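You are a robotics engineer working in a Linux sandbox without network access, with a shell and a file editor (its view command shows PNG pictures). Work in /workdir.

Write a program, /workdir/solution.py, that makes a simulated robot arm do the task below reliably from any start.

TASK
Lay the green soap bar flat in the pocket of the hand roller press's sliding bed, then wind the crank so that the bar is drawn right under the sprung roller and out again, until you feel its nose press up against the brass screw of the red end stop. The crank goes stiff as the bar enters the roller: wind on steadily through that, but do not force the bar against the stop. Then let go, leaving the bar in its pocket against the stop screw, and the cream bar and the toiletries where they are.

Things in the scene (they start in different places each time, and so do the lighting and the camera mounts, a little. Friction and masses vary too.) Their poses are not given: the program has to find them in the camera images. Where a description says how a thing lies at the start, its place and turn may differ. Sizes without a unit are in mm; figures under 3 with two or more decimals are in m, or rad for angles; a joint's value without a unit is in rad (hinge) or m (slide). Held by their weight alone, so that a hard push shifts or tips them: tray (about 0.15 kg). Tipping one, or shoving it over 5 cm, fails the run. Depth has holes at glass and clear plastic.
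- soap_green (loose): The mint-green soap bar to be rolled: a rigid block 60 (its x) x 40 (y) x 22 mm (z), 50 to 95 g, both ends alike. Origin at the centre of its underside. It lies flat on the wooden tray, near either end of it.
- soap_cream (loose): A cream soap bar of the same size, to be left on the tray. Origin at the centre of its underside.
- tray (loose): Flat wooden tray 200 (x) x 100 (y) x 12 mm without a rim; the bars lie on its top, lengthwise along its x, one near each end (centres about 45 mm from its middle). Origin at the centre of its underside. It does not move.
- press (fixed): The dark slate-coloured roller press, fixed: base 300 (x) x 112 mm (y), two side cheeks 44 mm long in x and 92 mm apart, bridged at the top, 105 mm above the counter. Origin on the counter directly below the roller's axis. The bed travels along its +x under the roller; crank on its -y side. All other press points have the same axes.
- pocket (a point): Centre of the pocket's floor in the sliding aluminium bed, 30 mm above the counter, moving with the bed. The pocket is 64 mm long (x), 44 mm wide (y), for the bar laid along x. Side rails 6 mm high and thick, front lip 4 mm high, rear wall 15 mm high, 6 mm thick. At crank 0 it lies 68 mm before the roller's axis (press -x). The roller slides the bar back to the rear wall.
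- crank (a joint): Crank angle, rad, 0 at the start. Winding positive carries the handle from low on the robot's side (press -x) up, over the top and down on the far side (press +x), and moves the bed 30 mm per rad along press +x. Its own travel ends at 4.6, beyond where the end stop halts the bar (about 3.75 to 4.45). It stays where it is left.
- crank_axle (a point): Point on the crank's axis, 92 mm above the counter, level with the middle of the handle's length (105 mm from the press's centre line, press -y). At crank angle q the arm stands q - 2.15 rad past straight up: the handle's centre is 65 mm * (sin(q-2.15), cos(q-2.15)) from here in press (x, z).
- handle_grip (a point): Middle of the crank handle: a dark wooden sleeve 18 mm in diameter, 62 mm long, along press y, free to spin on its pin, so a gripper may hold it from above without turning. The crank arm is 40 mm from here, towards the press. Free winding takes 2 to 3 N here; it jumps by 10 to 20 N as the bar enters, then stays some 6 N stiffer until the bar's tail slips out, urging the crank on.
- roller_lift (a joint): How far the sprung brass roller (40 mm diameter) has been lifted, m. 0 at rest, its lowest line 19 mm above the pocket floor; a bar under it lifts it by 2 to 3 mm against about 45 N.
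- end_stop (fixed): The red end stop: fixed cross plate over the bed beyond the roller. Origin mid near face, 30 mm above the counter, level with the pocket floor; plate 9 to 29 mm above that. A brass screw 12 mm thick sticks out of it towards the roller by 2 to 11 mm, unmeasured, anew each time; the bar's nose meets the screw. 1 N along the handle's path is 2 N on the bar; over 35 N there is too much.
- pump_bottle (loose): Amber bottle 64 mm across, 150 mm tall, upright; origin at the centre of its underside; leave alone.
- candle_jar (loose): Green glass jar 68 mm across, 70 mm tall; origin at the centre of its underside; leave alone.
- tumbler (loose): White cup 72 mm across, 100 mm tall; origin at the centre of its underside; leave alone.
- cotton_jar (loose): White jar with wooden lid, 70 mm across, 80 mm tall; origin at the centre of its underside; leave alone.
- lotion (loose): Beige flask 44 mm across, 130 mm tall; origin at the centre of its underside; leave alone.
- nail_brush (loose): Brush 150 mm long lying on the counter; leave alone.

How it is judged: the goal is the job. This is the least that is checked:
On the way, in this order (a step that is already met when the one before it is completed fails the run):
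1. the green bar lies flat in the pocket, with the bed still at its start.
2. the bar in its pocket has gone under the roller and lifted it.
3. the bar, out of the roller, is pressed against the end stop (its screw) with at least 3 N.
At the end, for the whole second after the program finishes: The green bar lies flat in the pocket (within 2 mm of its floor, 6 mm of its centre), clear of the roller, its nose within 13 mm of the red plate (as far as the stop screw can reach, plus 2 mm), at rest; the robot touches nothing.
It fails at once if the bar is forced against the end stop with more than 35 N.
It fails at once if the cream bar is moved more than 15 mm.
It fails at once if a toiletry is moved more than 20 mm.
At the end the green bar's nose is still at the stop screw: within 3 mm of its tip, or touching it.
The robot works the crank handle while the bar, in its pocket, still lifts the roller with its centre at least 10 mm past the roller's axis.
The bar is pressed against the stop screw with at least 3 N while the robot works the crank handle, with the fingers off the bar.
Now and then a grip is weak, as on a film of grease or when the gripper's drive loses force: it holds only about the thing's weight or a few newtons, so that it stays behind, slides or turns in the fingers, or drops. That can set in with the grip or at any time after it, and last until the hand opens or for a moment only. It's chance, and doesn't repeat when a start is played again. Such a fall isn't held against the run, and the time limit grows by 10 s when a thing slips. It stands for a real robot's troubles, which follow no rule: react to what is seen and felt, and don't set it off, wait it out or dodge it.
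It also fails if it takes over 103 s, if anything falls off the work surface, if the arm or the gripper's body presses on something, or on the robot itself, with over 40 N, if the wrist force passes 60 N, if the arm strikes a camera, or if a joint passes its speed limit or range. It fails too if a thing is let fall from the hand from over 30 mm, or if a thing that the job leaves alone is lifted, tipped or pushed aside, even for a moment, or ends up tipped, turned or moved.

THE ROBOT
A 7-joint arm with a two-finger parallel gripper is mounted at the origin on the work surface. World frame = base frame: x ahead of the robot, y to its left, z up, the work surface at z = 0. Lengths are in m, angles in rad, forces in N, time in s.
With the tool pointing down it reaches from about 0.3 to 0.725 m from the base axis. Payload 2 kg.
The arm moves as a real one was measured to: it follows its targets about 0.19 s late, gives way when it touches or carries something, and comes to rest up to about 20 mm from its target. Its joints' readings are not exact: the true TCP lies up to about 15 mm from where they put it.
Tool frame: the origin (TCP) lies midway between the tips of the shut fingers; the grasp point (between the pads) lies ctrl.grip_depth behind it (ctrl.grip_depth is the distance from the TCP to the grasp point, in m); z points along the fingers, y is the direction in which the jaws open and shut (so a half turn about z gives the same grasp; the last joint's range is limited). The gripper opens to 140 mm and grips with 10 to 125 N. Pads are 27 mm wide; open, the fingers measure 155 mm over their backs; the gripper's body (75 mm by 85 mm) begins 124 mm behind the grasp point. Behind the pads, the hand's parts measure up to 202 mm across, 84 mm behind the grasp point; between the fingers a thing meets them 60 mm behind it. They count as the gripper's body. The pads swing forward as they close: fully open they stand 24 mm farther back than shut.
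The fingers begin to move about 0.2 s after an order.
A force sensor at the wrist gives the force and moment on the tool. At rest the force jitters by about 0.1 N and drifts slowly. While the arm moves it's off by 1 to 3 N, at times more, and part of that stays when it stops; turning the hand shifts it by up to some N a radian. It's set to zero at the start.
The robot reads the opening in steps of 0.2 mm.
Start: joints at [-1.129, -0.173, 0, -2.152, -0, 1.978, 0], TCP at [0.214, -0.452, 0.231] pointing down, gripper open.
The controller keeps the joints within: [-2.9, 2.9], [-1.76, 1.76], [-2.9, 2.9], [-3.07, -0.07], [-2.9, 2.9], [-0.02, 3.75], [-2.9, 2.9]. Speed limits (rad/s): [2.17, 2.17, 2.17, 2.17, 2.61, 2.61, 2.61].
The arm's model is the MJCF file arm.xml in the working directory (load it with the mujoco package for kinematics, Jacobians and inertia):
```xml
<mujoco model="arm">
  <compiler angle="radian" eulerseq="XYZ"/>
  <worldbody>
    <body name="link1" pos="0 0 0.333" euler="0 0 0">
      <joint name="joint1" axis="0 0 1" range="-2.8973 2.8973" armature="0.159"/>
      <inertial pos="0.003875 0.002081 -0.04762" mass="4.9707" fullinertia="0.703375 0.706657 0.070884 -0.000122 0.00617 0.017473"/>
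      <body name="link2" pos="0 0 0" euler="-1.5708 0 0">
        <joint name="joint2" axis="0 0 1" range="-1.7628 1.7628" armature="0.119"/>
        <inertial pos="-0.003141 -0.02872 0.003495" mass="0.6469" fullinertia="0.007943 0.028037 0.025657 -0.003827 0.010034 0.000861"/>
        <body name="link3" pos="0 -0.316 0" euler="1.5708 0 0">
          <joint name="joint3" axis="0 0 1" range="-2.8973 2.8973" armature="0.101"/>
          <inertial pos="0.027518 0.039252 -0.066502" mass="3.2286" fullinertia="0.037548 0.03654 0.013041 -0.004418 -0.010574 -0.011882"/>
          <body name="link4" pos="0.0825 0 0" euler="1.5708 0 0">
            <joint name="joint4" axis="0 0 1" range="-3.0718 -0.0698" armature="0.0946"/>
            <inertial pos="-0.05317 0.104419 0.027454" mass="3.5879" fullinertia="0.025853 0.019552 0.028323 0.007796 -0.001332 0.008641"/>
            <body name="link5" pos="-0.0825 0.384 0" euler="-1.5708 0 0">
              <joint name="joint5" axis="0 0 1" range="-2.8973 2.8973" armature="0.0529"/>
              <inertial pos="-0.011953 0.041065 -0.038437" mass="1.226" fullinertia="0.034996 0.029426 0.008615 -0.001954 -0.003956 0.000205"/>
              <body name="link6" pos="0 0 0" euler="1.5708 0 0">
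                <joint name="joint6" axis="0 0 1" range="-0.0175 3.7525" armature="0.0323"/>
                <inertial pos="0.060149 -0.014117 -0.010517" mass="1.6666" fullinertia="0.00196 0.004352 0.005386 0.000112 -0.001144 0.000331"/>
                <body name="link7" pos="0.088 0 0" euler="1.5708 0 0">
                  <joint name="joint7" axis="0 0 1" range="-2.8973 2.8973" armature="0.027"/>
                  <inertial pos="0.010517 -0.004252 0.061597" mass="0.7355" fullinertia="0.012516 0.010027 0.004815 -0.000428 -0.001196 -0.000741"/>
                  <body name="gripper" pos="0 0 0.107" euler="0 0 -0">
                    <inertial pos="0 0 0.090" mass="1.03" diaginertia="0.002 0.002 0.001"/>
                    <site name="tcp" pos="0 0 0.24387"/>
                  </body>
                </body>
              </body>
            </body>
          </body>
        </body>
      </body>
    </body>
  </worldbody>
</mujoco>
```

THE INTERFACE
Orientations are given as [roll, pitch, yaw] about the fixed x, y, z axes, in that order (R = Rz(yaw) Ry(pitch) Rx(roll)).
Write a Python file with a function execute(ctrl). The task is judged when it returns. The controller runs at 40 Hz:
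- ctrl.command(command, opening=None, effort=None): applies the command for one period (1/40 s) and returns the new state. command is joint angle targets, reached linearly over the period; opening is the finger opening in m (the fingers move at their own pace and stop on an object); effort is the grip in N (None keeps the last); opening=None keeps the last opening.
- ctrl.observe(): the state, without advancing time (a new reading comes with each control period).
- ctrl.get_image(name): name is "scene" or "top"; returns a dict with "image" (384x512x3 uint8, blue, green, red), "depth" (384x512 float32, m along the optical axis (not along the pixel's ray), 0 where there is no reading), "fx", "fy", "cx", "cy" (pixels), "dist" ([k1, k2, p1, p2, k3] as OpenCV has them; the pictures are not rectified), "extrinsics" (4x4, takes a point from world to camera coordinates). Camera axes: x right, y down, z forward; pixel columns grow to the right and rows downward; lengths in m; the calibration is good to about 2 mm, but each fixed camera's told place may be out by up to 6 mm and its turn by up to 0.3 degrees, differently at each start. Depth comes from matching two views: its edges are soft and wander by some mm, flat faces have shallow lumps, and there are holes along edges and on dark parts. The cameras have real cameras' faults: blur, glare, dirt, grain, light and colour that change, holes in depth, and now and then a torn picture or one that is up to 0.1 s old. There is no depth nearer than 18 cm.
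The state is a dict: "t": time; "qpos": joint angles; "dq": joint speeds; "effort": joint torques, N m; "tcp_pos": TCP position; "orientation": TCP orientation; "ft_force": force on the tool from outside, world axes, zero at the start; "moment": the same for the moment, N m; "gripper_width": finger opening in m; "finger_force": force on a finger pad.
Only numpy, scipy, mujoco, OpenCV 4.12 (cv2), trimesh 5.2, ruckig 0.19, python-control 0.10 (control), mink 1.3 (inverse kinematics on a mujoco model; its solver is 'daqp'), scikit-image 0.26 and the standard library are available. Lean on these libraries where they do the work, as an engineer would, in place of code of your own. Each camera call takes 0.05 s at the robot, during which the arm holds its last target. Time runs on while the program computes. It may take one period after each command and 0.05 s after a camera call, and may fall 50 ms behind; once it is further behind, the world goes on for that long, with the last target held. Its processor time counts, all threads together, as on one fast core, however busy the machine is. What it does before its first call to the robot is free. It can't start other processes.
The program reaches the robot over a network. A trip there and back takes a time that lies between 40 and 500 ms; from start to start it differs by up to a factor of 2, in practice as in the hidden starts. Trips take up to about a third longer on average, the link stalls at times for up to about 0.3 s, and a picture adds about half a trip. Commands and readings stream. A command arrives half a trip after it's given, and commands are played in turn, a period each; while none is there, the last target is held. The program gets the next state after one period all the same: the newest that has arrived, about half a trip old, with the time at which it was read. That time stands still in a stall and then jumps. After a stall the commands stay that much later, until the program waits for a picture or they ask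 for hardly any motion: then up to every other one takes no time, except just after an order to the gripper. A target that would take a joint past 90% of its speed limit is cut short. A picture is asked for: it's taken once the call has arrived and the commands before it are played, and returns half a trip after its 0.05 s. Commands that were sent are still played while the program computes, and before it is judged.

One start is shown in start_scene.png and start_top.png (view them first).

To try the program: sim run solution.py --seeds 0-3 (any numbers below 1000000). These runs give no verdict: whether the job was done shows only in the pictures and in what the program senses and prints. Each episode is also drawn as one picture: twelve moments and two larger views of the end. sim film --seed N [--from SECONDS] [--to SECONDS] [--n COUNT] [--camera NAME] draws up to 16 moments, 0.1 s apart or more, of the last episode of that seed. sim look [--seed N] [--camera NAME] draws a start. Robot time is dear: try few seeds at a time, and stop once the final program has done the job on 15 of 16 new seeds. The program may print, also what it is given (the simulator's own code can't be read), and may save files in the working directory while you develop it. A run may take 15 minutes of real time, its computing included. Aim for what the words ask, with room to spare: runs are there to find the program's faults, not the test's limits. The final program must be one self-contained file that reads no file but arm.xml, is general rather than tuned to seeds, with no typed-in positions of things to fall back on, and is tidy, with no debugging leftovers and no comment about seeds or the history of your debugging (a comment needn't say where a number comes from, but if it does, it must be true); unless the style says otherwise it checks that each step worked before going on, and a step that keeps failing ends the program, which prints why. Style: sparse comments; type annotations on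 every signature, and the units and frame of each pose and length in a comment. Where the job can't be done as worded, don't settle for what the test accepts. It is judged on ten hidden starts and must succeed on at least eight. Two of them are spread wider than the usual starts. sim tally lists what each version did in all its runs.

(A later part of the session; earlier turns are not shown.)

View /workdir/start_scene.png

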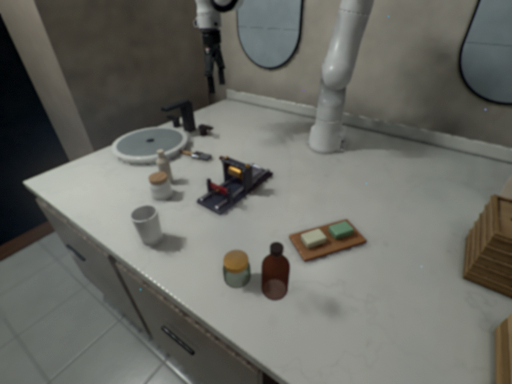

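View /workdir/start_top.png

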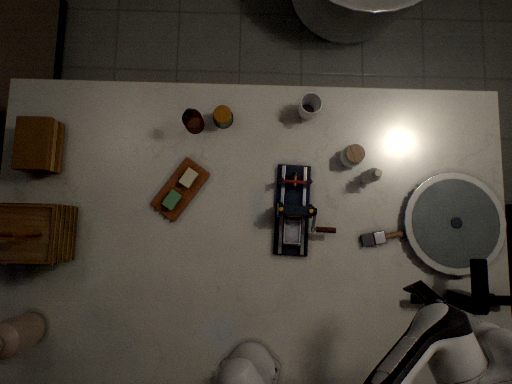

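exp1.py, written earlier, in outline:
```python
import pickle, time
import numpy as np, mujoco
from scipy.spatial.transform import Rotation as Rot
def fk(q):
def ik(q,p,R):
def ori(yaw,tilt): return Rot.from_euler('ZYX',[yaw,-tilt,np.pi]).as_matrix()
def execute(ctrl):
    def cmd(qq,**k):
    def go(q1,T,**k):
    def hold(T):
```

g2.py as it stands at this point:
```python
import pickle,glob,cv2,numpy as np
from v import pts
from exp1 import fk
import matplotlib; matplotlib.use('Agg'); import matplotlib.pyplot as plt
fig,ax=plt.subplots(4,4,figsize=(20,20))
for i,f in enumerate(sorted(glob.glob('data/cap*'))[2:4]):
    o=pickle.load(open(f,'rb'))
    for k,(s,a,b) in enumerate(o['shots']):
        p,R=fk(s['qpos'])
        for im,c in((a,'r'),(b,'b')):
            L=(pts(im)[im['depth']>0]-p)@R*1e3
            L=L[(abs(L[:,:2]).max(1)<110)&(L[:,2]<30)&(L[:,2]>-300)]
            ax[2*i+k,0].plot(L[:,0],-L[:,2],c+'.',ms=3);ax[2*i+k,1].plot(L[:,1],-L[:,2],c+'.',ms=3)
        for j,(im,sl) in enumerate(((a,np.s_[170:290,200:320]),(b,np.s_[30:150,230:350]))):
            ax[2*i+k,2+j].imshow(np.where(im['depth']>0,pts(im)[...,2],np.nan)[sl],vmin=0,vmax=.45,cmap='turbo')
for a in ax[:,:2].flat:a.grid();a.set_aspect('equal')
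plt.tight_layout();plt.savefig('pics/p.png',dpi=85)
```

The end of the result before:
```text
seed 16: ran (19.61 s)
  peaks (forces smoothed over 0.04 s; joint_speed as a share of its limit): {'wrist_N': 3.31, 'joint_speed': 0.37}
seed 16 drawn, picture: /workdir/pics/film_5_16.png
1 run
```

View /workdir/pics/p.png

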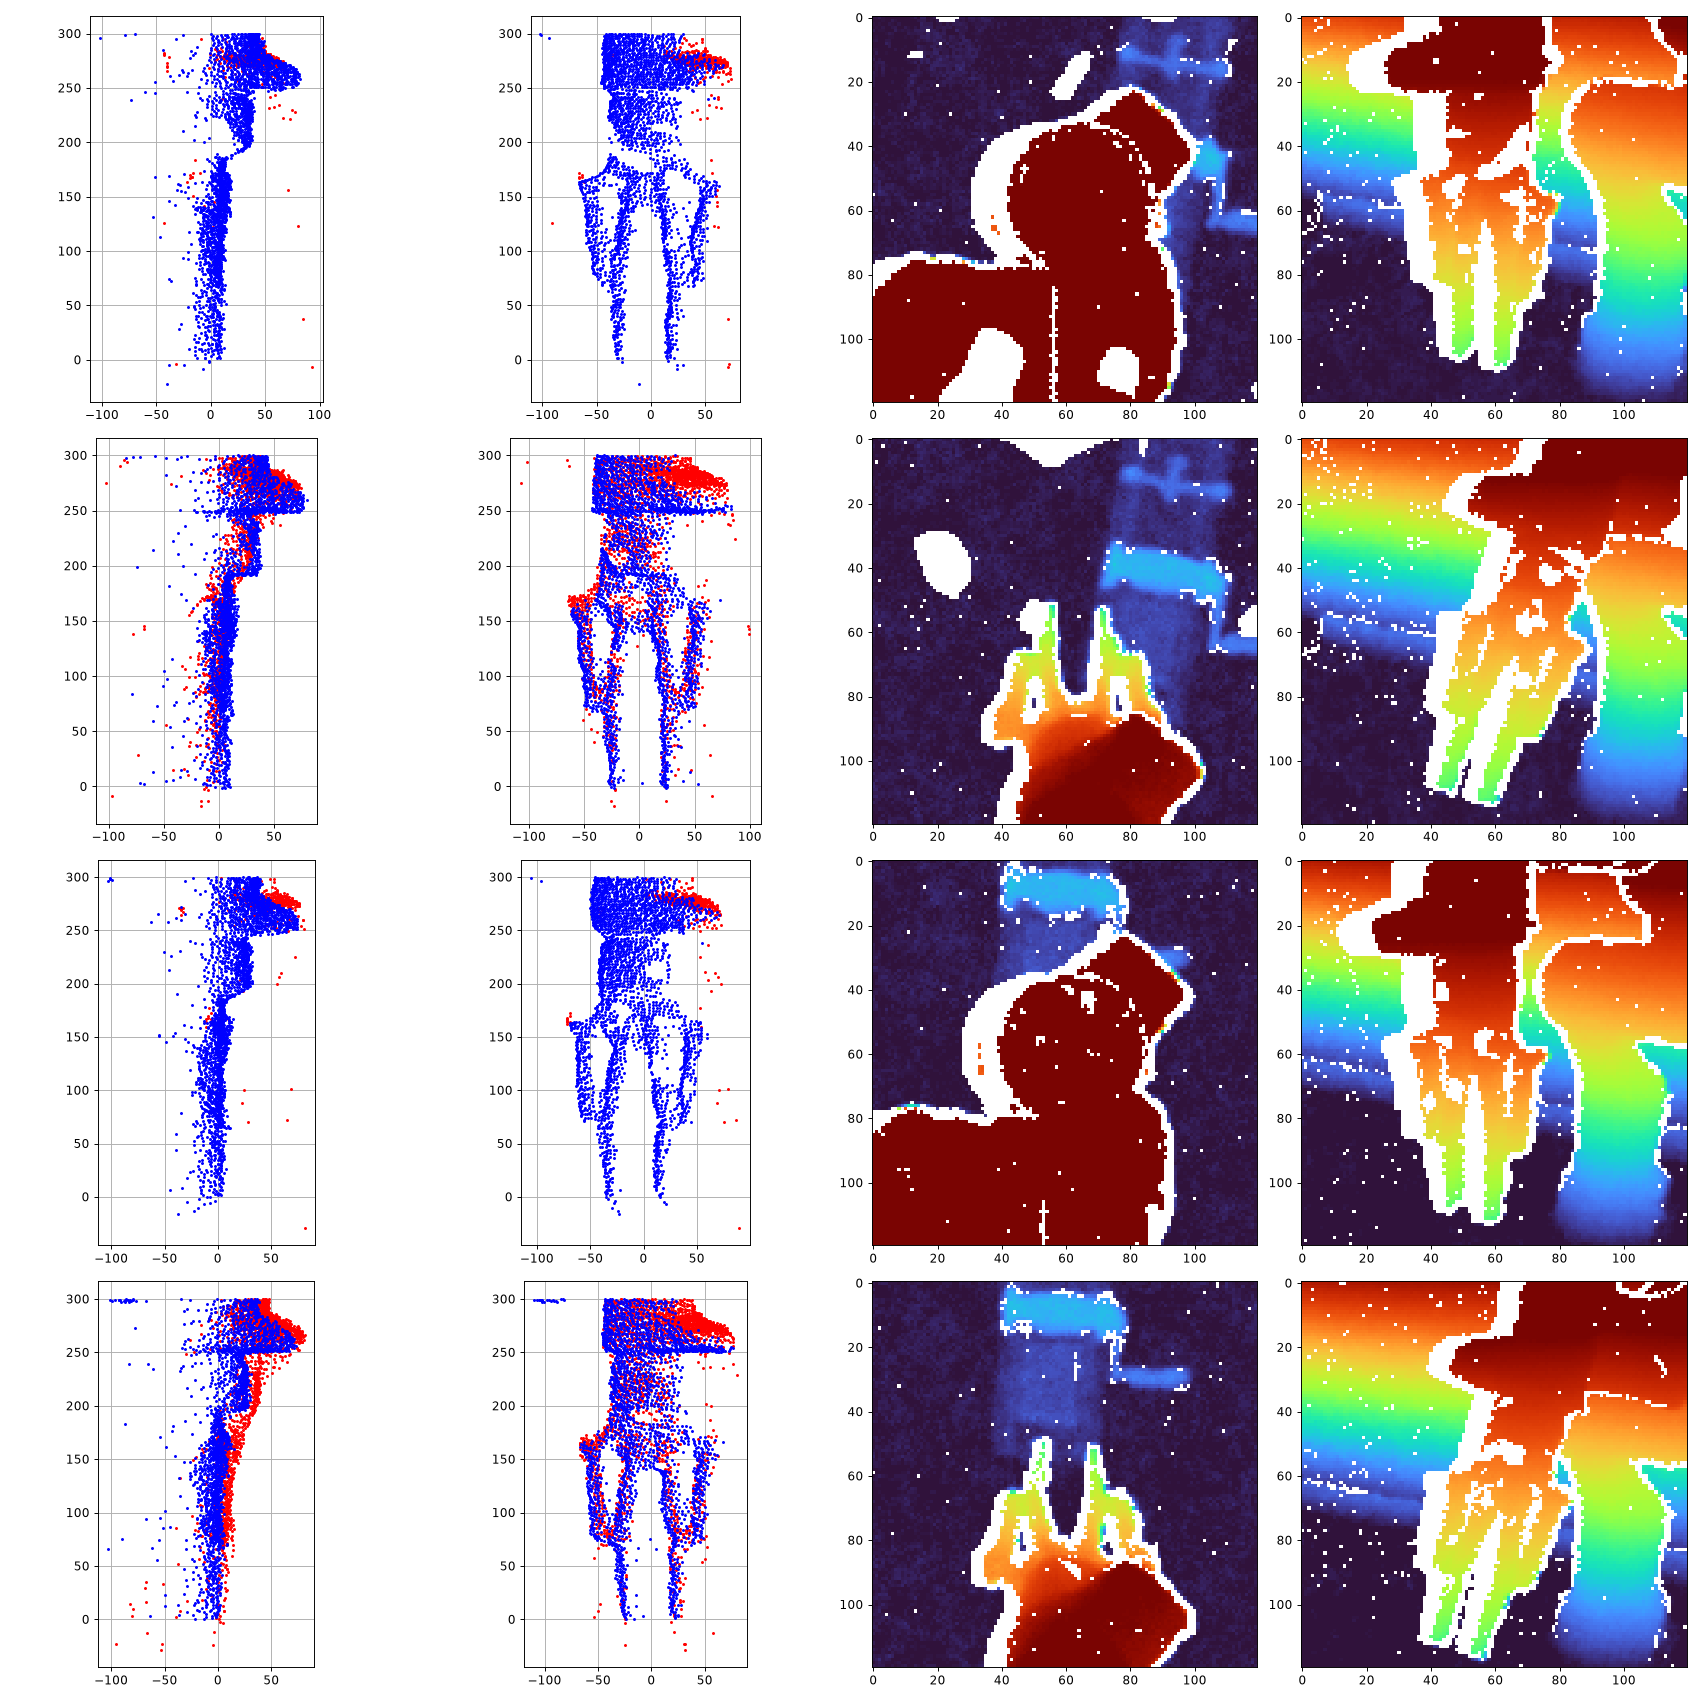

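```bash
cd /workdir; cat > id3.py <<'E'
import pickle,glob,numpy as np,mujoco
import matplotlib; matplotlib.use('Agg'); import matplotlib.pyplot as plt
from exp1 import fk,m,d
np.set_printoptions(precision=3,suppress=True,linewidth=160)
f=sorted(glob.glob('data/cap*'))[4]
o=pickle.load(open(f,'rb'))
Q=np.array([a for a,s in o['log']]); S=[s for a,s in o['log']]
q=np.array([s['qpos'] for s in S]); t=np.array([s['t'] for s in S]); E=np.array([s['effort'] for s in S]);dq=np.array([s['dq'] for s in S])
G=[];K=[];D=[]
for a in q:
    d.qpos[:]=a;d.qvel[:]=0;mujoco.mj_forward(m,d);G.append(d.qfrc_bias.copy())
    J=np.zeros((6,7));mujoco.mj_jac(m,d,J[:3],J[3:],d.xpos[8],8)
    K.append(np.diag([40,30,50,25,35,25,10])+J.T@np.diag([400]*3+[15]*3)@J)
    D.append(np.diag([4,6,5,5,3,2,1])+J.T@np.diag([37]*3+[2]*3)@J)
G=np.array(G);K=np.array(K);D=np.array(D)
fig,ax=plt.subplots(7,3,figsize=(22,16))
lag=8
Qs=np.roll(Q,lag,0)
T=np.einsum('nij,nj->ni',K,Qs-q)-np.einsum('nij,nj->ni',D,dq)
for j in range(7):
    ax[j,0].plot(Q[110:,j]);ax[j,0].plot(q[110:,j]);ax[j,1].plot((E-G)[110:,j]);ax[j,1].plot(T[110:,j]); ax[j,2].plot(dq[110:,j],(E-G)[110:,j],'.')
    for sg in(1,-1):
      for lo,hi in((.03,.09),(.2,.3)):
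        k=(sg*dq[:,j]>lo)&(sg*dq[:,j]<hi);k[:130]=0
        print(j+1,sg,lo,np.median((E-G)[k,j]).round(2),np.median(T[k,j]).round(2),end=' | ')
    print()
print(G[200],q[200])
for a in ax.flat:a.grid()
plt.tight_layout();plt.savefig('pics/p.png',dpi=85)
E
python id3.py
```

View /workdir/pics/p.png

```text
1 1 0.03 0.76 0.97 | 1 1 0.2 0.67 1.11 | 1 -1 0.03 -0.84 -0.98 | 1 -1 0.2 -0.93 -1.42 | 
2 1 0.03 -0.89 -0.26 | 2 1 0.2 -0.97 0.41 | 2 -1 0.03 -2.82 -4.2 | 2 -1 0.2 -2.99 -3.97 | 
3 1 0.03 0.82 1.15 | 3 1 0.2 0.73 1.55 | 3 -1 0.03 -0.69 -1.21 | 3 -1 0.2 -0.89 -1.15 | 
4 1 0.03 2.93 4.38 | 4 1 0.2 2.95 3.62 | 4 -1 0.03 1.11 0.53 | 4 -1 0.2 0.76 -0.41 | 
5 1 0.03 0.93 1.31 | 5 1 0.2 0.96 1.15 | 5 -1 0.03 -0.74 -0.99 | 5 -1 0.2 -0.78 -1.34 | 
6 1 0.03 1.02 1.08 | 6 1 0.2 1.0 1.14 | 6 -1 0.03 -0.15 0.04 | 6 -1 0.2 -0.17 -0.2 | 
7 1 0.03 0.37 0.56 | 7 1 0.2 0.39 0.46 | 7 -1 0.03 -0.37 -0.54 | 7 -1 0.2 -0.4 -0.74 | 
[  0.    -17.074  -0.296  24.73    0.735   3.15   -0.   ] [ 0.004 -0.444 -0.012 -2.301  0.086  2.107  0.044]
```

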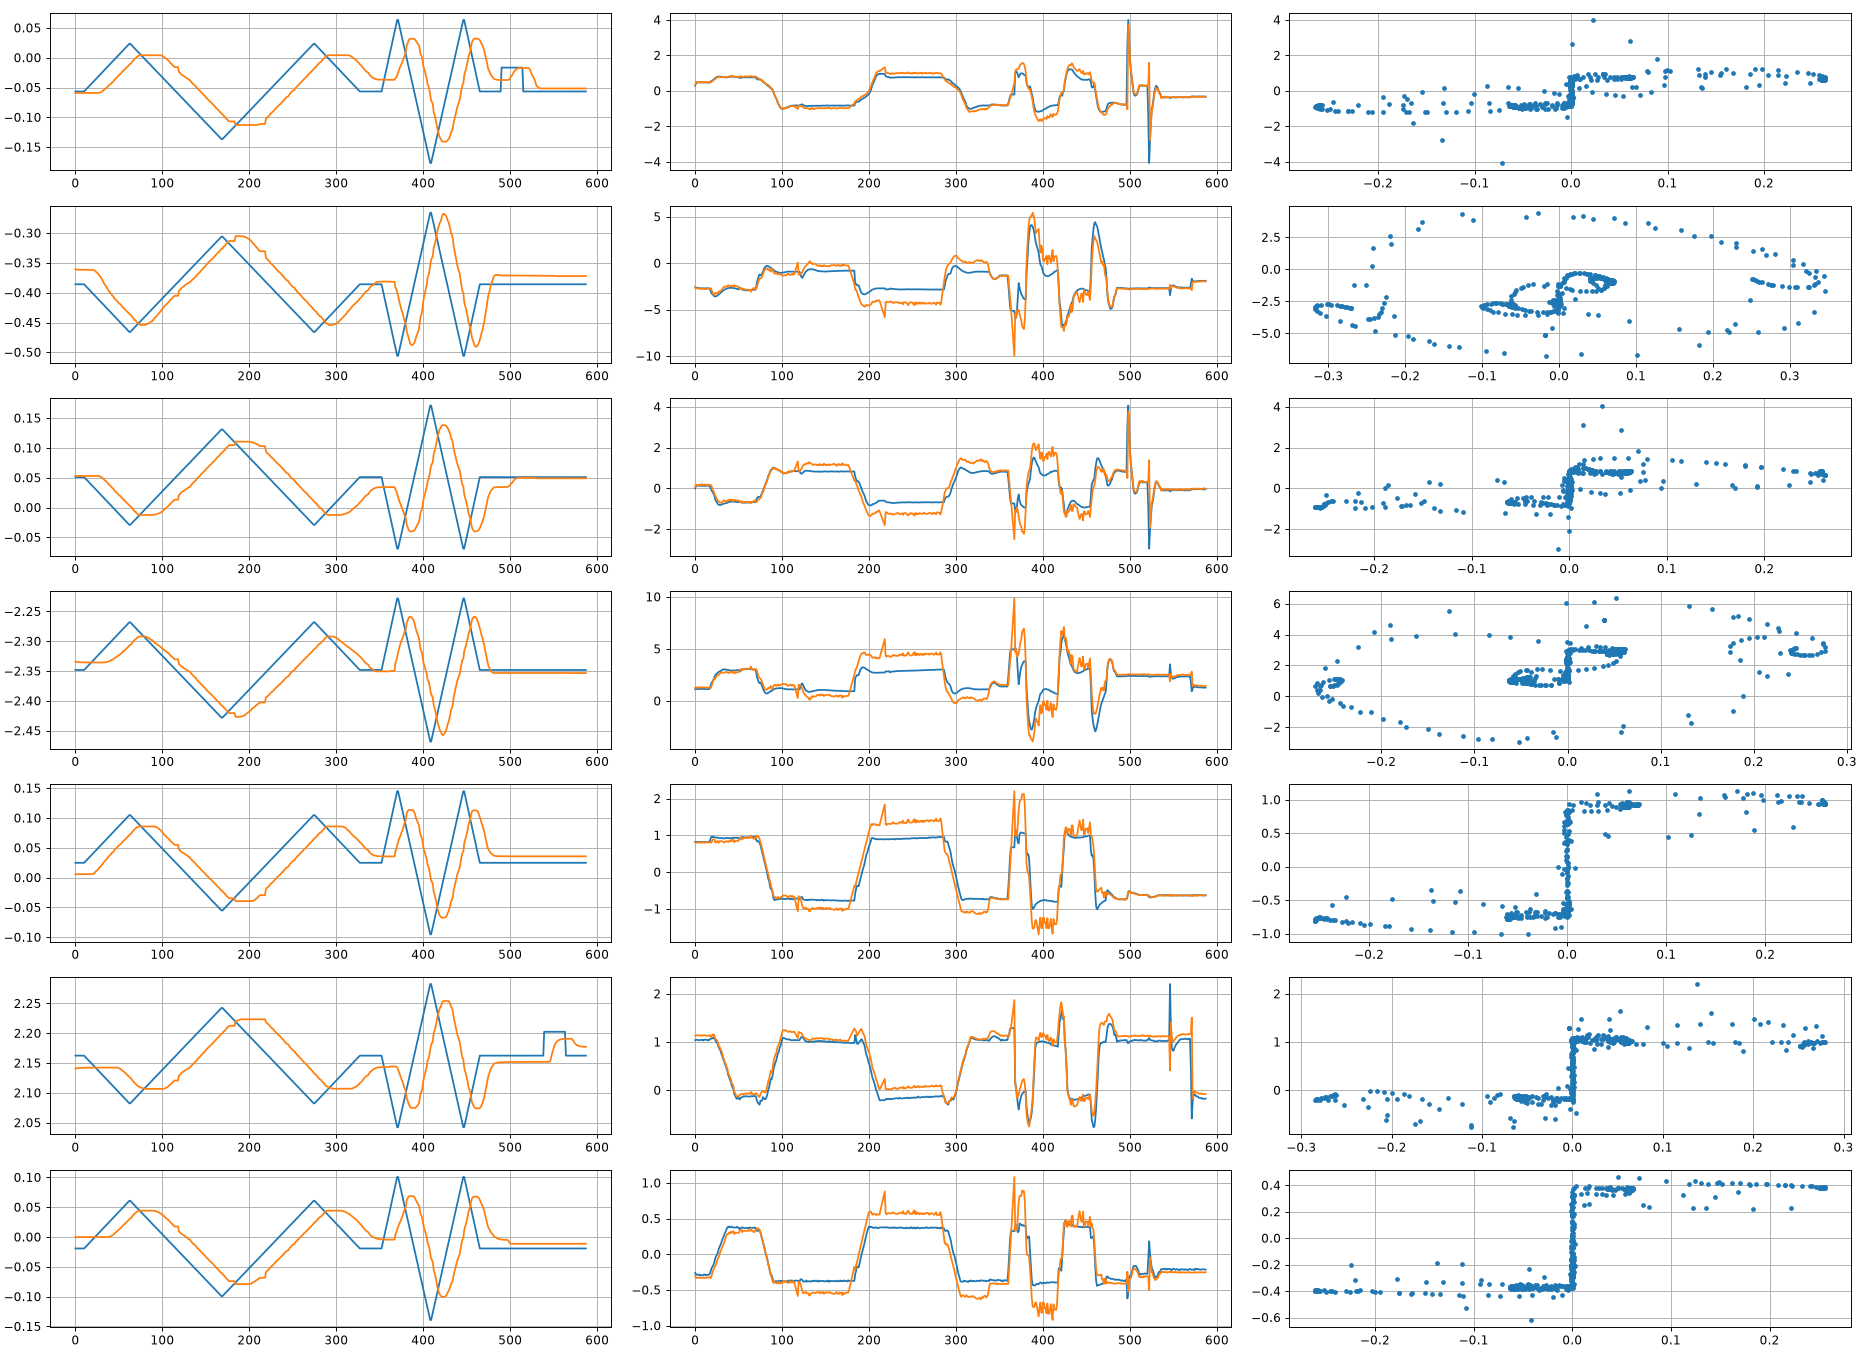

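```bash
cd /workdir; cat > head.py <<'E'
"""Lay the green soap bar in the roller press and wind it through to the end stop.

Lengths are in m, angles in rad, forces in N, times in s. Frames:
  arm   - the base frame as the joint readings give it;
  map   - the base frame as the top camera sees it, levelled on the counter;
  press - origin on the counter below the roller's axis, x along the bed's travel, z up;
  tool  - origin at the TCP, z along the fingers, y across the jaws.
"""
from __future__ import annotations

from collections import deque
from collections.abc import Callable, Iterator
from dataclasses import dataclass
from typing import Any

import cv2
import mink
import mujoco
import numpy as np
from ruckig import InputParameter, Ruckig, Trajectory
from scipy import ndimage, optimize, special
from scipy.spatial.transform import Rotation

Array = np.ndarray

DT = 1 / 40
UP = np.array([0.0, 0.0, 1.0])

BAR = np.array([0.060, 0.040, 0.022])  # m, along the bar's x, y, z
TRAY_TOP = 0.012  # m above the counter

# Press geometry, m, press frame.
BASE_HALF = np.array([0.150, 0.056])
BASE_TOP = 0.014
POCKET = np.array([-0.068, 0.0, 0.030])
REAR_WALL_HEIGHT = 0.015
AXLE = np.array([0.0, -0.105, 0.092])
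CRANK_RADIUS = 0.065
CRANK_UPRIGHT = 2.15  # rad, crank angle with the arm straight up
HANDLE_DIAMETER = 0.018
SCREW_REACH = 0.011
PRESS_BLOCKS = (  # centre x, y, half sizes x, y, top; lowest first
    (0.0, 0.0, *BASE_HALF, BASE_TOP),
    (0.0, 0.036, 0.143, 0.005, 0.024),
    (0.0, -0.036, 0.143, 0.005, 0.024),
    (-0.069, 0.0, 0.037, 0.028, 0.032),
    (-0.103, 0.0, 0.003, 0.028, 0.045),
    (0.095, 0.0, 0.005, 0.050, 0.059),
    (-0.054, -0.105, 0.009, 0.031, 0.063),
    (0.0, 0.0, 0.018, 0.054, 0.105),
)
WORK_AREA = np.array([[0.20, -0.45], [0.85, 0.55]])  # m, map frame: x, y corners of the search


class Failure(Exception):
    """A step that cannot be completed."""


def turn(yaw: float) -> Array:
    return Rotation.from_euler("z", yaw).as_matrix()


@dataclass
class Pose:
    """A level frame: its origin (m) and yaw (rad) in the map frame."""

    origin: Array
    yaw: float

    def to_map(self, local: Array) -> Array:
        return np.asarray(local) @ turn(self.yaw).T + self.origin

    def to_local(self, points: Array) -> Array:
        return (points - self.origin) @ turn(self.yaw)

    def shifted(self, step: Array) -> Pose:
        """Moved by step = (x, y in m along its own axes, yaw in rad)."""
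        return Pose(self.to_map([step[0], step[1], 0.0]), self.yaw + step[2])


E
cat > vision.py <<'E'
# ---------------------------------------------------------------- seeing


@dataclass
class View:
    """What one camera saw, per pixel."""

    camera: Camera
    colour: Array  # blue, green, red, balanced on the counter
    points: Array  # m, this camera's levelled base frame; NaN without depth

    @property
    def greenness(self) -> Array:
        blue, green, red = np.moveaxis(self.colour, -1, 0)
        return (green - np.maximum(red, blue)) / (green + 15.0)


class Camera:
    """A fixed camera, levelled and white-balanced on the counter at its first look."""

    def __init__(self, ctrl: Any, name: str, frames: int) -> None:
        self.ctrl, self.name = ctrl, name
        shot, colour, depth = self._capture(frames)
        self.matrix = np.array([[shot["fx"], 0, shot["cx"]], [0, shot["fy"], shot["cy"]], [0, 0, 1]])
        self.dist = np.asarray(shot["dist"], float)
        self.extrinsics = np.asarray(shot["extrinsics"], float)
        pose = np.linalg.inv(self.extrinsics)
        self.centre = pose[:3, 3]  # m, base frame
        pixels = np.indices(depth.shape)[::-1].reshape(2, -1).T.astype(np.float32)
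        plane = cv2.undistortPoints(pixels[:, None], self.matrix, self.dist).reshape(*depth.shape, 2)
        self.rays = np.dstack([plane, np.ones(depth.shape)]) @ pose[:3, :3].T

        points = self.centre + self.rays * depth[..., None]
        counter = in_work_area(points) & (np.abs(points[..., 2]) < 0.025)
        if counter.sum() < 5000:
            raise Failure(f"the {name} camera does not see the counter")
        sample = points[counter][::5]
        design = np.c_[sample[:, :2], np.ones(len(sample))]
        slope = optimize.least_squares(lambda k: design @ k - sample[:, 2], [0, 0, np.median(sample[:, 2])],
                                       loss="cauchy", f_scale=0.002).x
        level = np.clip(self.on_plane(0.0)[..., :2], *WORK_AREA) @ slope[:2] + slope[2]
        self.depth_scale = self.centre[2] / (self.centre[2] - level)
        white = colour[counter]
        white = np.median(white[white.max(1) <= np.percentile(white.max(1), 30)], axis=0)
        self.gains = white.mean() / white
        self.first = self._view(colour, depth)

    def _capture(self, frames: int) -> tuple[dict, Array, Array]:
        shots = [self.ctrl.get_image(self.name) for _ in range(frames)]
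        colour = np.median([shot["image"] for shot in shots], axis=0)
        depths = np.sort([np.where(shot["depth"] > 0, shot["depth"], np.nan) for shot in shots], axis=0)
        count = np.isfinite(depths).sum(axis=0)
        middle = np.take_along_axis(depths, np.stack([np.maximum(count - 1, 0) // 2, count // 2]), axis=0)
        return shots[0], colour, middle.mean(axis=0)

    def _view(self, colour: Array, depth: Array) -> View:
        return View(self, colour * self.gains, self.centre + self.rays * (depth * self.depth_scale)[..., None])

    def look(self, frames: int = 3) -> View:
        return self._view(*self._capture(frames)[1:])

    def on_plane(self, height: float, window: Any = np.s_[:, :]) -> Array:
        """Where the pixels' rays meet the level plane at that height (m, base frame)."""
        rays = self.rays[window]
        return self.centre + rays * ((height - self.centre[2]) / np.minimum(rays[..., 2:], -1e-3))

    def project(self, points: Array) -> Array:
        """Pixel columns and rows of points (m, base frame)."""
        local = points.reshape(-1, 3) @ self.extrinsics[:3, :3].T + self.extrinsics[:3, 3]
        pixels = cv2.projectPoints(local, np.zeros(3), np.zeros(3), self.matrix, self.dist)[0]
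        return pixels.reshape(*points.shape[:-1], 2)

    def window(self, point: Array, half: int) -> tuple[slice, slice]:
        column, row = np.maximum(np.round(self.project(point)).astype(int), half)
        return np.s_[row - half:row + half + 1, column - half:column + half + 1]


def in_work_area(points: Array) -> Array:
    return np.all((points[..., :2] > WORK_AREA[0]) & (points[..., :2] < WORK_AREA[1]), axis=-1)


def soft_box(xy: Array, half: Array, blur: float) -> Array:
    """A centred rectangle with blurred edges: 1 inside, 0 outside (all in m)."""
    return (special.ndtr((half - xy) / blur) - special.ndtr((-half - xy) / blur)).prod(axis=-1)


def press_heights(xy: Array) -> Array:
    """The press's height (m) at places in the press frame, blurred as in the depth picture."""
    height = np.zeros(xy.shape[:-1])
    for x, y, half_x, half_y, top in PRESS_BLOCKS:
        height += (top - height) * soft_box(xy - [x, y], np.array([half_x, half_y]), 0.004)
    return height


def find_press(view: View) -> Pose:
    """Match the press's relief in the top view, then refine on its outline."""
    cell = 0.005
    grid = np.stack(np.meshgrid(*map(np.arange, *WORK_AREA, (cell, cell)), indexing="ij"), axis=-1)
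    pixels = view.camera.project(np.dstack([grid, np.full(grid.shape[:2], 0.03)])).astype(np.float32)
    holes = np.isnan(view.points[..., 2])
    nearest = ndimage.distance_transform_edt(holes, return_distances=False, return_indices=True)
    relief = cv2.remap(view.points[(*nearest, 2)].astype(np.float32), pixels, None, cv2.INTER_LINEAR)
    relief = np.sqrt(np.clip(relief, 0.003, 0.11))
    half = 34
    patch = cell * (np.moveaxis(np.indices((2 * half + 1,) * 2), 0, -1) - half)
    matches = []
    for yaw in np.radians(np.arange(-60, 61, 5)):
        local = patch @ turn(yaw)[:2, :2]
        model = np.sqrt(np.maximum(press_heights(local), 0.003)).astype(np.float32)
        mask = np.all(np.abs(local) < BASE_HALF + 0.02, axis=-1).astype(np.float32)
        misfit = cv2.matchTemplate(relief, model, cv2.TM_SQDIFF, mask=mask) / mask.sum()
        i, j = np.unravel_index(misfit.argmin(), misfit.shape)
        matches.append((misfit[i, j], yaw, *grid[i + half, j + half]))
    _, yaw, x, y = min(matches)
    rough = Pose(np.array([x, y, 0.0]), yaw)

    local = rough.to_local(view.points)
    points = view.points[np.all(np.abs(local[..., :2]) < BASE_HALF + 0.015, axis=-1)]
    fit = optimize.least_squares(
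        lambda step: press_heights(rough.shifted(step).to_local(points)[:, :2]) - points[:, 2],
        np.zeros(3), loss="soft_l1", f_scale=0.003, x_scale=[0.001, 0.001, 0.01], ftol=1e-4)
    if np.median(np.abs(fit.fun)) > 0.005:
        raise Failure("the press was not found")
    return refine_on_outline(view, rough.shifted(fit.x))


def refine_on_outline(view: View, press: Pose) -> Pose:
    """Fit the dark base's edges in the colour picture; depth's estimate stays where they are washed out."""
    stations = [((x, side * BASE_HALF[1]), (0, side)) for side in (-1, 1)
                for x in (-0.135, -0.12, -0.105, -0.09, -0.075, 0.04, 0.055, 0.07, 0.125, 0.138)]
    stations += [((end * BASE_HALF[0], y), (end, 0)) for end in (-1, 1) for y in (-0.018, -0.006, 0.006, 0.018)]
    grey = ndimage.gaussian_filter(view.colour.mean(axis=-1), 0.5)
    eye = press.to_local(view.camera.centre)[:2]
    across, along = np.linspace(-0.009, 0.009, 37), np.linspace(-0.006, 0.006, 5)
    rows, offsets = [], []
    for place, normal in np.array(stations):
        height = 0.0 if (eye - place) @ normal > 0 else BASE_TOP
        xy = place + across[:, None, None] * normal + along[:, None] * normal[::-1]
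        pixels = view.camera.project(press.to_map(np.dstack([xy, np.full(xy.shape[:2], height)])))
        profile = ndimage.map_coordinates(grey, [pixels[..., 1], pixels[..., 0]], order=1).mean(axis=1)
        rise = np.diff(profile)
        if np.ptp(profile) < 20 or profile[-1] - profile[0] < 0.5 * np.ptp(profile) or profile.min() > 200:
            continue
        weights = np.maximum(rise - 0.4 * rise.max(), 0)
        offsets.append(np.average((across[1:] + across[:-1]) / 2, weights=weights))
        rows.append([*normal, place[0] * normal[1] - place[1] * normal[0], 1.0])
    prior = np.diag([0.3, 0.3, 0.03, 0.3])  # on x, y, yaw and the outline's apparent growth
    design = np.vstack([*rows, prior])
    target = np.r_[offsets, np.zeros(4)]
    fit = optimize.least_squares(lambda k: design @ k - target, np.zeros(4), loss="soft_l1", f_scale=0.0005)
    return press.shifted(fit.x[:3])


def green_spot(views: list[View]) -> Array:
    """Where the views together show most green at a bar's height (m, base frame)."""
    points, votes = [], []
    for view in views:
        greenness, height = view.greenness, view.points[..., 2]
        green = (greenness > 0.08) & (height > 0.012) & (height < 0.10) & in_work_area(view.points)
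        green = ndimage.binary_opening(green, np.ones((3, 3)))
        points.append(view.points[green])
        votes.append(greenness[green])
    points, votes = np.vstack(points), np.concatenate(votes)
    if len(points) < 30:
        raise Failure("the green bar is not in sight")
    tally, xs, ys = np.histogram2d(*points[:, :2].T, bins=(130, 200), range=WORK_AREA.T, weights=votes)
    i, j = np.unravel_index(ndimage.gaussian_filter(tally, 3).argmax(), tally.shape)
    near = points[np.linalg.norm(points[:, :2] - [xs[i], ys[j]], axis=1) < 0.045]
    return np.r_[near[:, :2].mean(axis=0), np.percentile(near[:, 2], 65)]


@dataclass
class Sighting:
    """The bar as the top camera shows it."""

    top: Pose  # centre of its upper face, map frame
    misfit: float  # unexplained part of the picture, as a share of the bar's contrast
    in_colour: bool


def fit_bar(view: View, guess: Pose, seen_from: float = -1.0, free_yaw: bool = True) -> Sighting:
    """Fit the bar's outline, by colour or, under glare, by height.

    guess is its upper face; only the part ahead of x = seen_from (m, bar frame) is used.
    """
    window = view.camera.window(guess.origin, 20)
    upper = view.camera.on_plane(guess.origin[2], window)
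    lower = view.camera.on_plane(guess.origin[2] - BAR[2], window)
    half = BAR[:2] / 2
    local = guess.to_local(upper)
    core = np.all(np.abs(local[..., :2]) < half - 0.005, axis=-1) & (local[..., 0] > seen_from)
    colour = view.colour[window]
    in_colour = np.median(view.greenness[window][core]) > 0.07 and np.median(colour[core][:, 1]) < 245
    if in_colour:
        signal = colour[..., 1] - colour[..., 2]
    else:
        signal = 2000 * np.clip(view.points[window][..., 2] - guess.origin[2], -0.03, 0.004)

    def misfits(k: Array, pose: Pose, used: Array) -> Array:
        pose = pose.shifted(k[:3] * [1, 1, free_yaw])
        face = soft_box(pose.to_local(upper[used])[:, :2], half, k[3])
        side = np.maximum(soft_box(pose.to_local(lower[used])[:, :2], half, k[3]) - face, 0)
        return k[4] + k[5] * (face + 0.6 * side) - signal[used]

    pose, misfit = guess, np.inf
    for margin in (0.014, 0.009):
        local = pose.to_local(upper)
        used = np.all(np.abs(local[..., :2]) < half + margin, axis=-1) & (local[..., 0] > seen_from)
        used &= np.isfinite(signal)
        if used.sum() < 40:
            return Sighting(guess, np.inf, in_colour)
        low, high = np.percentile(signal[used], [15, 85])
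        contrast = max(high - low, 5.0)
        fit = optimize.least_squares(
            misfits, [0, 0, 0, 0.003, low, contrast], args=(pose, used), loss="soft_l1", f_scale=0.15 * contrast,
            bounds=([-0.02, -0.02, -0.6, 0.0015, -300, 1], [0.02, 0.02, 0.6, 0.005, 300, 300]),
            x_scale=[0.001, 0.001, 0.03, 0.001, 5, 5], ftol=1e-4)
        pose = pose.shifted(fit.x[:3] * [1, 1, free_yaw])
        misfit = float(np.sqrt(np.mean(fit.fun ** 2)) / fit.x[5])
    return Sighting(pose, misfit, in_colour)


def face_plane(view: View, face: Pose) -> Array:
    """Slopes along x and y and height (m, map frame) of the bar's upper face, from depth."""
    window = view.camera.window(face.origin, 14)
    local = face.to_local(view.camera.on_plane(face.origin[2], window))
    height = view.points[window][..., 2]
    inside = np.all(np.abs(local[..., :2]) < BAR[:2] / 2 - 0.007, axis=-1) & np.isfinite(height)
    if inside.sum() < 20:
        return np.array([0.0, 0.0, face.origin[2]])
    return np.linalg.lstsq(np.c_[local[inside][:, :2], np.ones(inside.sum())], height[inside], rcond=None)[0]


def find_bar(top: View, scene: View) -> Sighting:
    spot = green_spot([top, scene])
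    best = min((fit_bar(top, Pose(spot, yaw)) for yaw in np.radians([-45, 0, 45, 90])), key=lambda s: s.misfit)
    best.top.origin[2] = face_plane(top, best.top)[2]
    best.top.yaw = (best.top.yaw + np.pi / 2) % np.pi - np.pi / 2
    return fit_bar(top, best.top)


E
cat > t1.py <<'E'
import pickle,glob,time,sys
exec(open('head.py').read()+open('vision.py').read())
import matplotlib; matplotlib.use('Agg'); import matplotlib.pyplot as plt
np.set_printoptions(precision=4,suppress=True,linewidth=160)
class C:
    def __init__(s,o):s.o=o;s.i=0
    def get_image(s,n):s.i+=1;return s.o[n][s.i%len(s.o[n])]
fig,ax=plt.subplots(5,2,figsize=(20,20))
ro=refine_on_outline
def refine_on_outline(v,p):
    r=ro(v,p);print(' depth->colour',p.to_local(r.origin)*1e3,r.yaw-p.yaw);return r
for i,f in enumerate(sorted(glob.glob('data/cap*'))):
    c=C(pickle.load(open(f,'rb')))
    t=time.process_time();top=Camera(c,'top',3);sc=Camera(c,'scene',1);t1=time.process_time()
    p=find_press(top.first);t2=time.process_time();b=find_bar(top.first,sc.first);t3=time.process_time();top.look()
    print(p,b,green_spot([top.first]),green_spot([sc.first]),np.diff([t,t1,t2,t3,time.process_time()]))
    X,Y=np.meshgrid(np.arange(-160,160,.5),np.arange(-80,70,.5))
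    px=top.project(p.to_map(np.dstack([X,Y,X*0+33])/1e3)).astype('f')
    ax[i,0].imshow(cv2.remap(top.first.colour.clip(0,255).astype('u1'),px,None,cv2.INTER_CUBIC)[...,::-1],origin='lower',extent=(-160,160,-80,70))
    ax[i,0].plot([-100,-36,-36,-100,-100],[-22,-22,22,22,-22],'g',lw=.7);ax[i,0].plot([-106,-32,-32,-106,-106],[-28,-28,28,28,-28],'r',lw=.7)
    px=top.project(p.to_map(np.dstack([X,Y,X*0+59])/1e3)).astype('f')
    I=cv2.remap(top.first.colour.astype('f'),px,None,cv2.INTER_CUBIC);red=(I[...,2]-I[...,1])[(abs(Y[:,0])>12)&(abs(Y[:,0])<32)].mean(0)
    ax[i,1].plot(X[0],red);ax[i,1].plot(X[0],(I[...,2]-I[...,0])[abs(Y[:,0])<3].mean(0));ax[i,1].set_xlim(60,140);ax[i,1].grid()
plt.tight_layout();plt.savefig('pics/p.png',dpi=85)
E
OMP_NUM_THREADS=1 python t1.py
```

View /workdir/pics/p.png

```text
 depth->colour [ 2.8446 -0.1678  0.    ] 0.008575480688903181
Pose(origin=array([0.5058, 0.0221, 0.    ]), yaw=np.float64(-0.1911514155124985)) Sighting(top=Pose(origin=array([0.4798, 0.4043, 0.0333]), yaw=np.float64(0.6541059352242052)), misfit=0.06209640986812109, in_colour=np.True_) [0.4794 0.4044 0.0335] [0.4698 0.4004 0.0344] [0.2383 0.2704 0.1967 0.066 ]
 depth->colour [3.0908 2.4986 0.    ] -0.007881961470098897
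Pose(origin=array([ 0.6229, -0.0492,  0.    ]), yaw=np.float64(0.1814316200613074)) Sighting(top=Pose(origin=array([0.4842, 0.2168, 0.0335]), yaw=np.float64(-0.04570754799400428)), misfit=0.05596806123120027, in_colour=np.True_) [0.4842 0.2164 0.0334] [0.5062 0.2102 0.0339] [0.1752 0.2684 0.1922 0.0638]
 depth->colour [3.9805 0.8017 0.    ] -0.0017410319845147237
Pose(origin=array([ 0.4796, -0.0859,  0.    ]), yaw=np.float64(-0.18896897562796508)) Sighting(top=Pose(origin=array([0.4504, 0.3188, 0.033 ]), yaw=np.float64(-0.17713722033598844)), misfit=0.0614195006502205, in_colour=np.True_) [0.4501 0.3192 0.0327] [0.4644 0.3164 0.0331] [0.1615 0.3709 0.1917 0.0658]
 depth->colour [3.1239 0.2271 0.    ] 0.0067425755532315446
Traceback (most recent call last):
  File "/workdir/t1.py", line 16, in <module>
    print(p,b,green_spot([top.first]),green_spot([sc.first]),np.diff([t,t1,t2,t3,time.process_time()]))
              ~~~~~~~~~~^^^^^^^^^^^^^
  File "<string>", line 245, in green_spot
Failure: the green bar is not in sight
```

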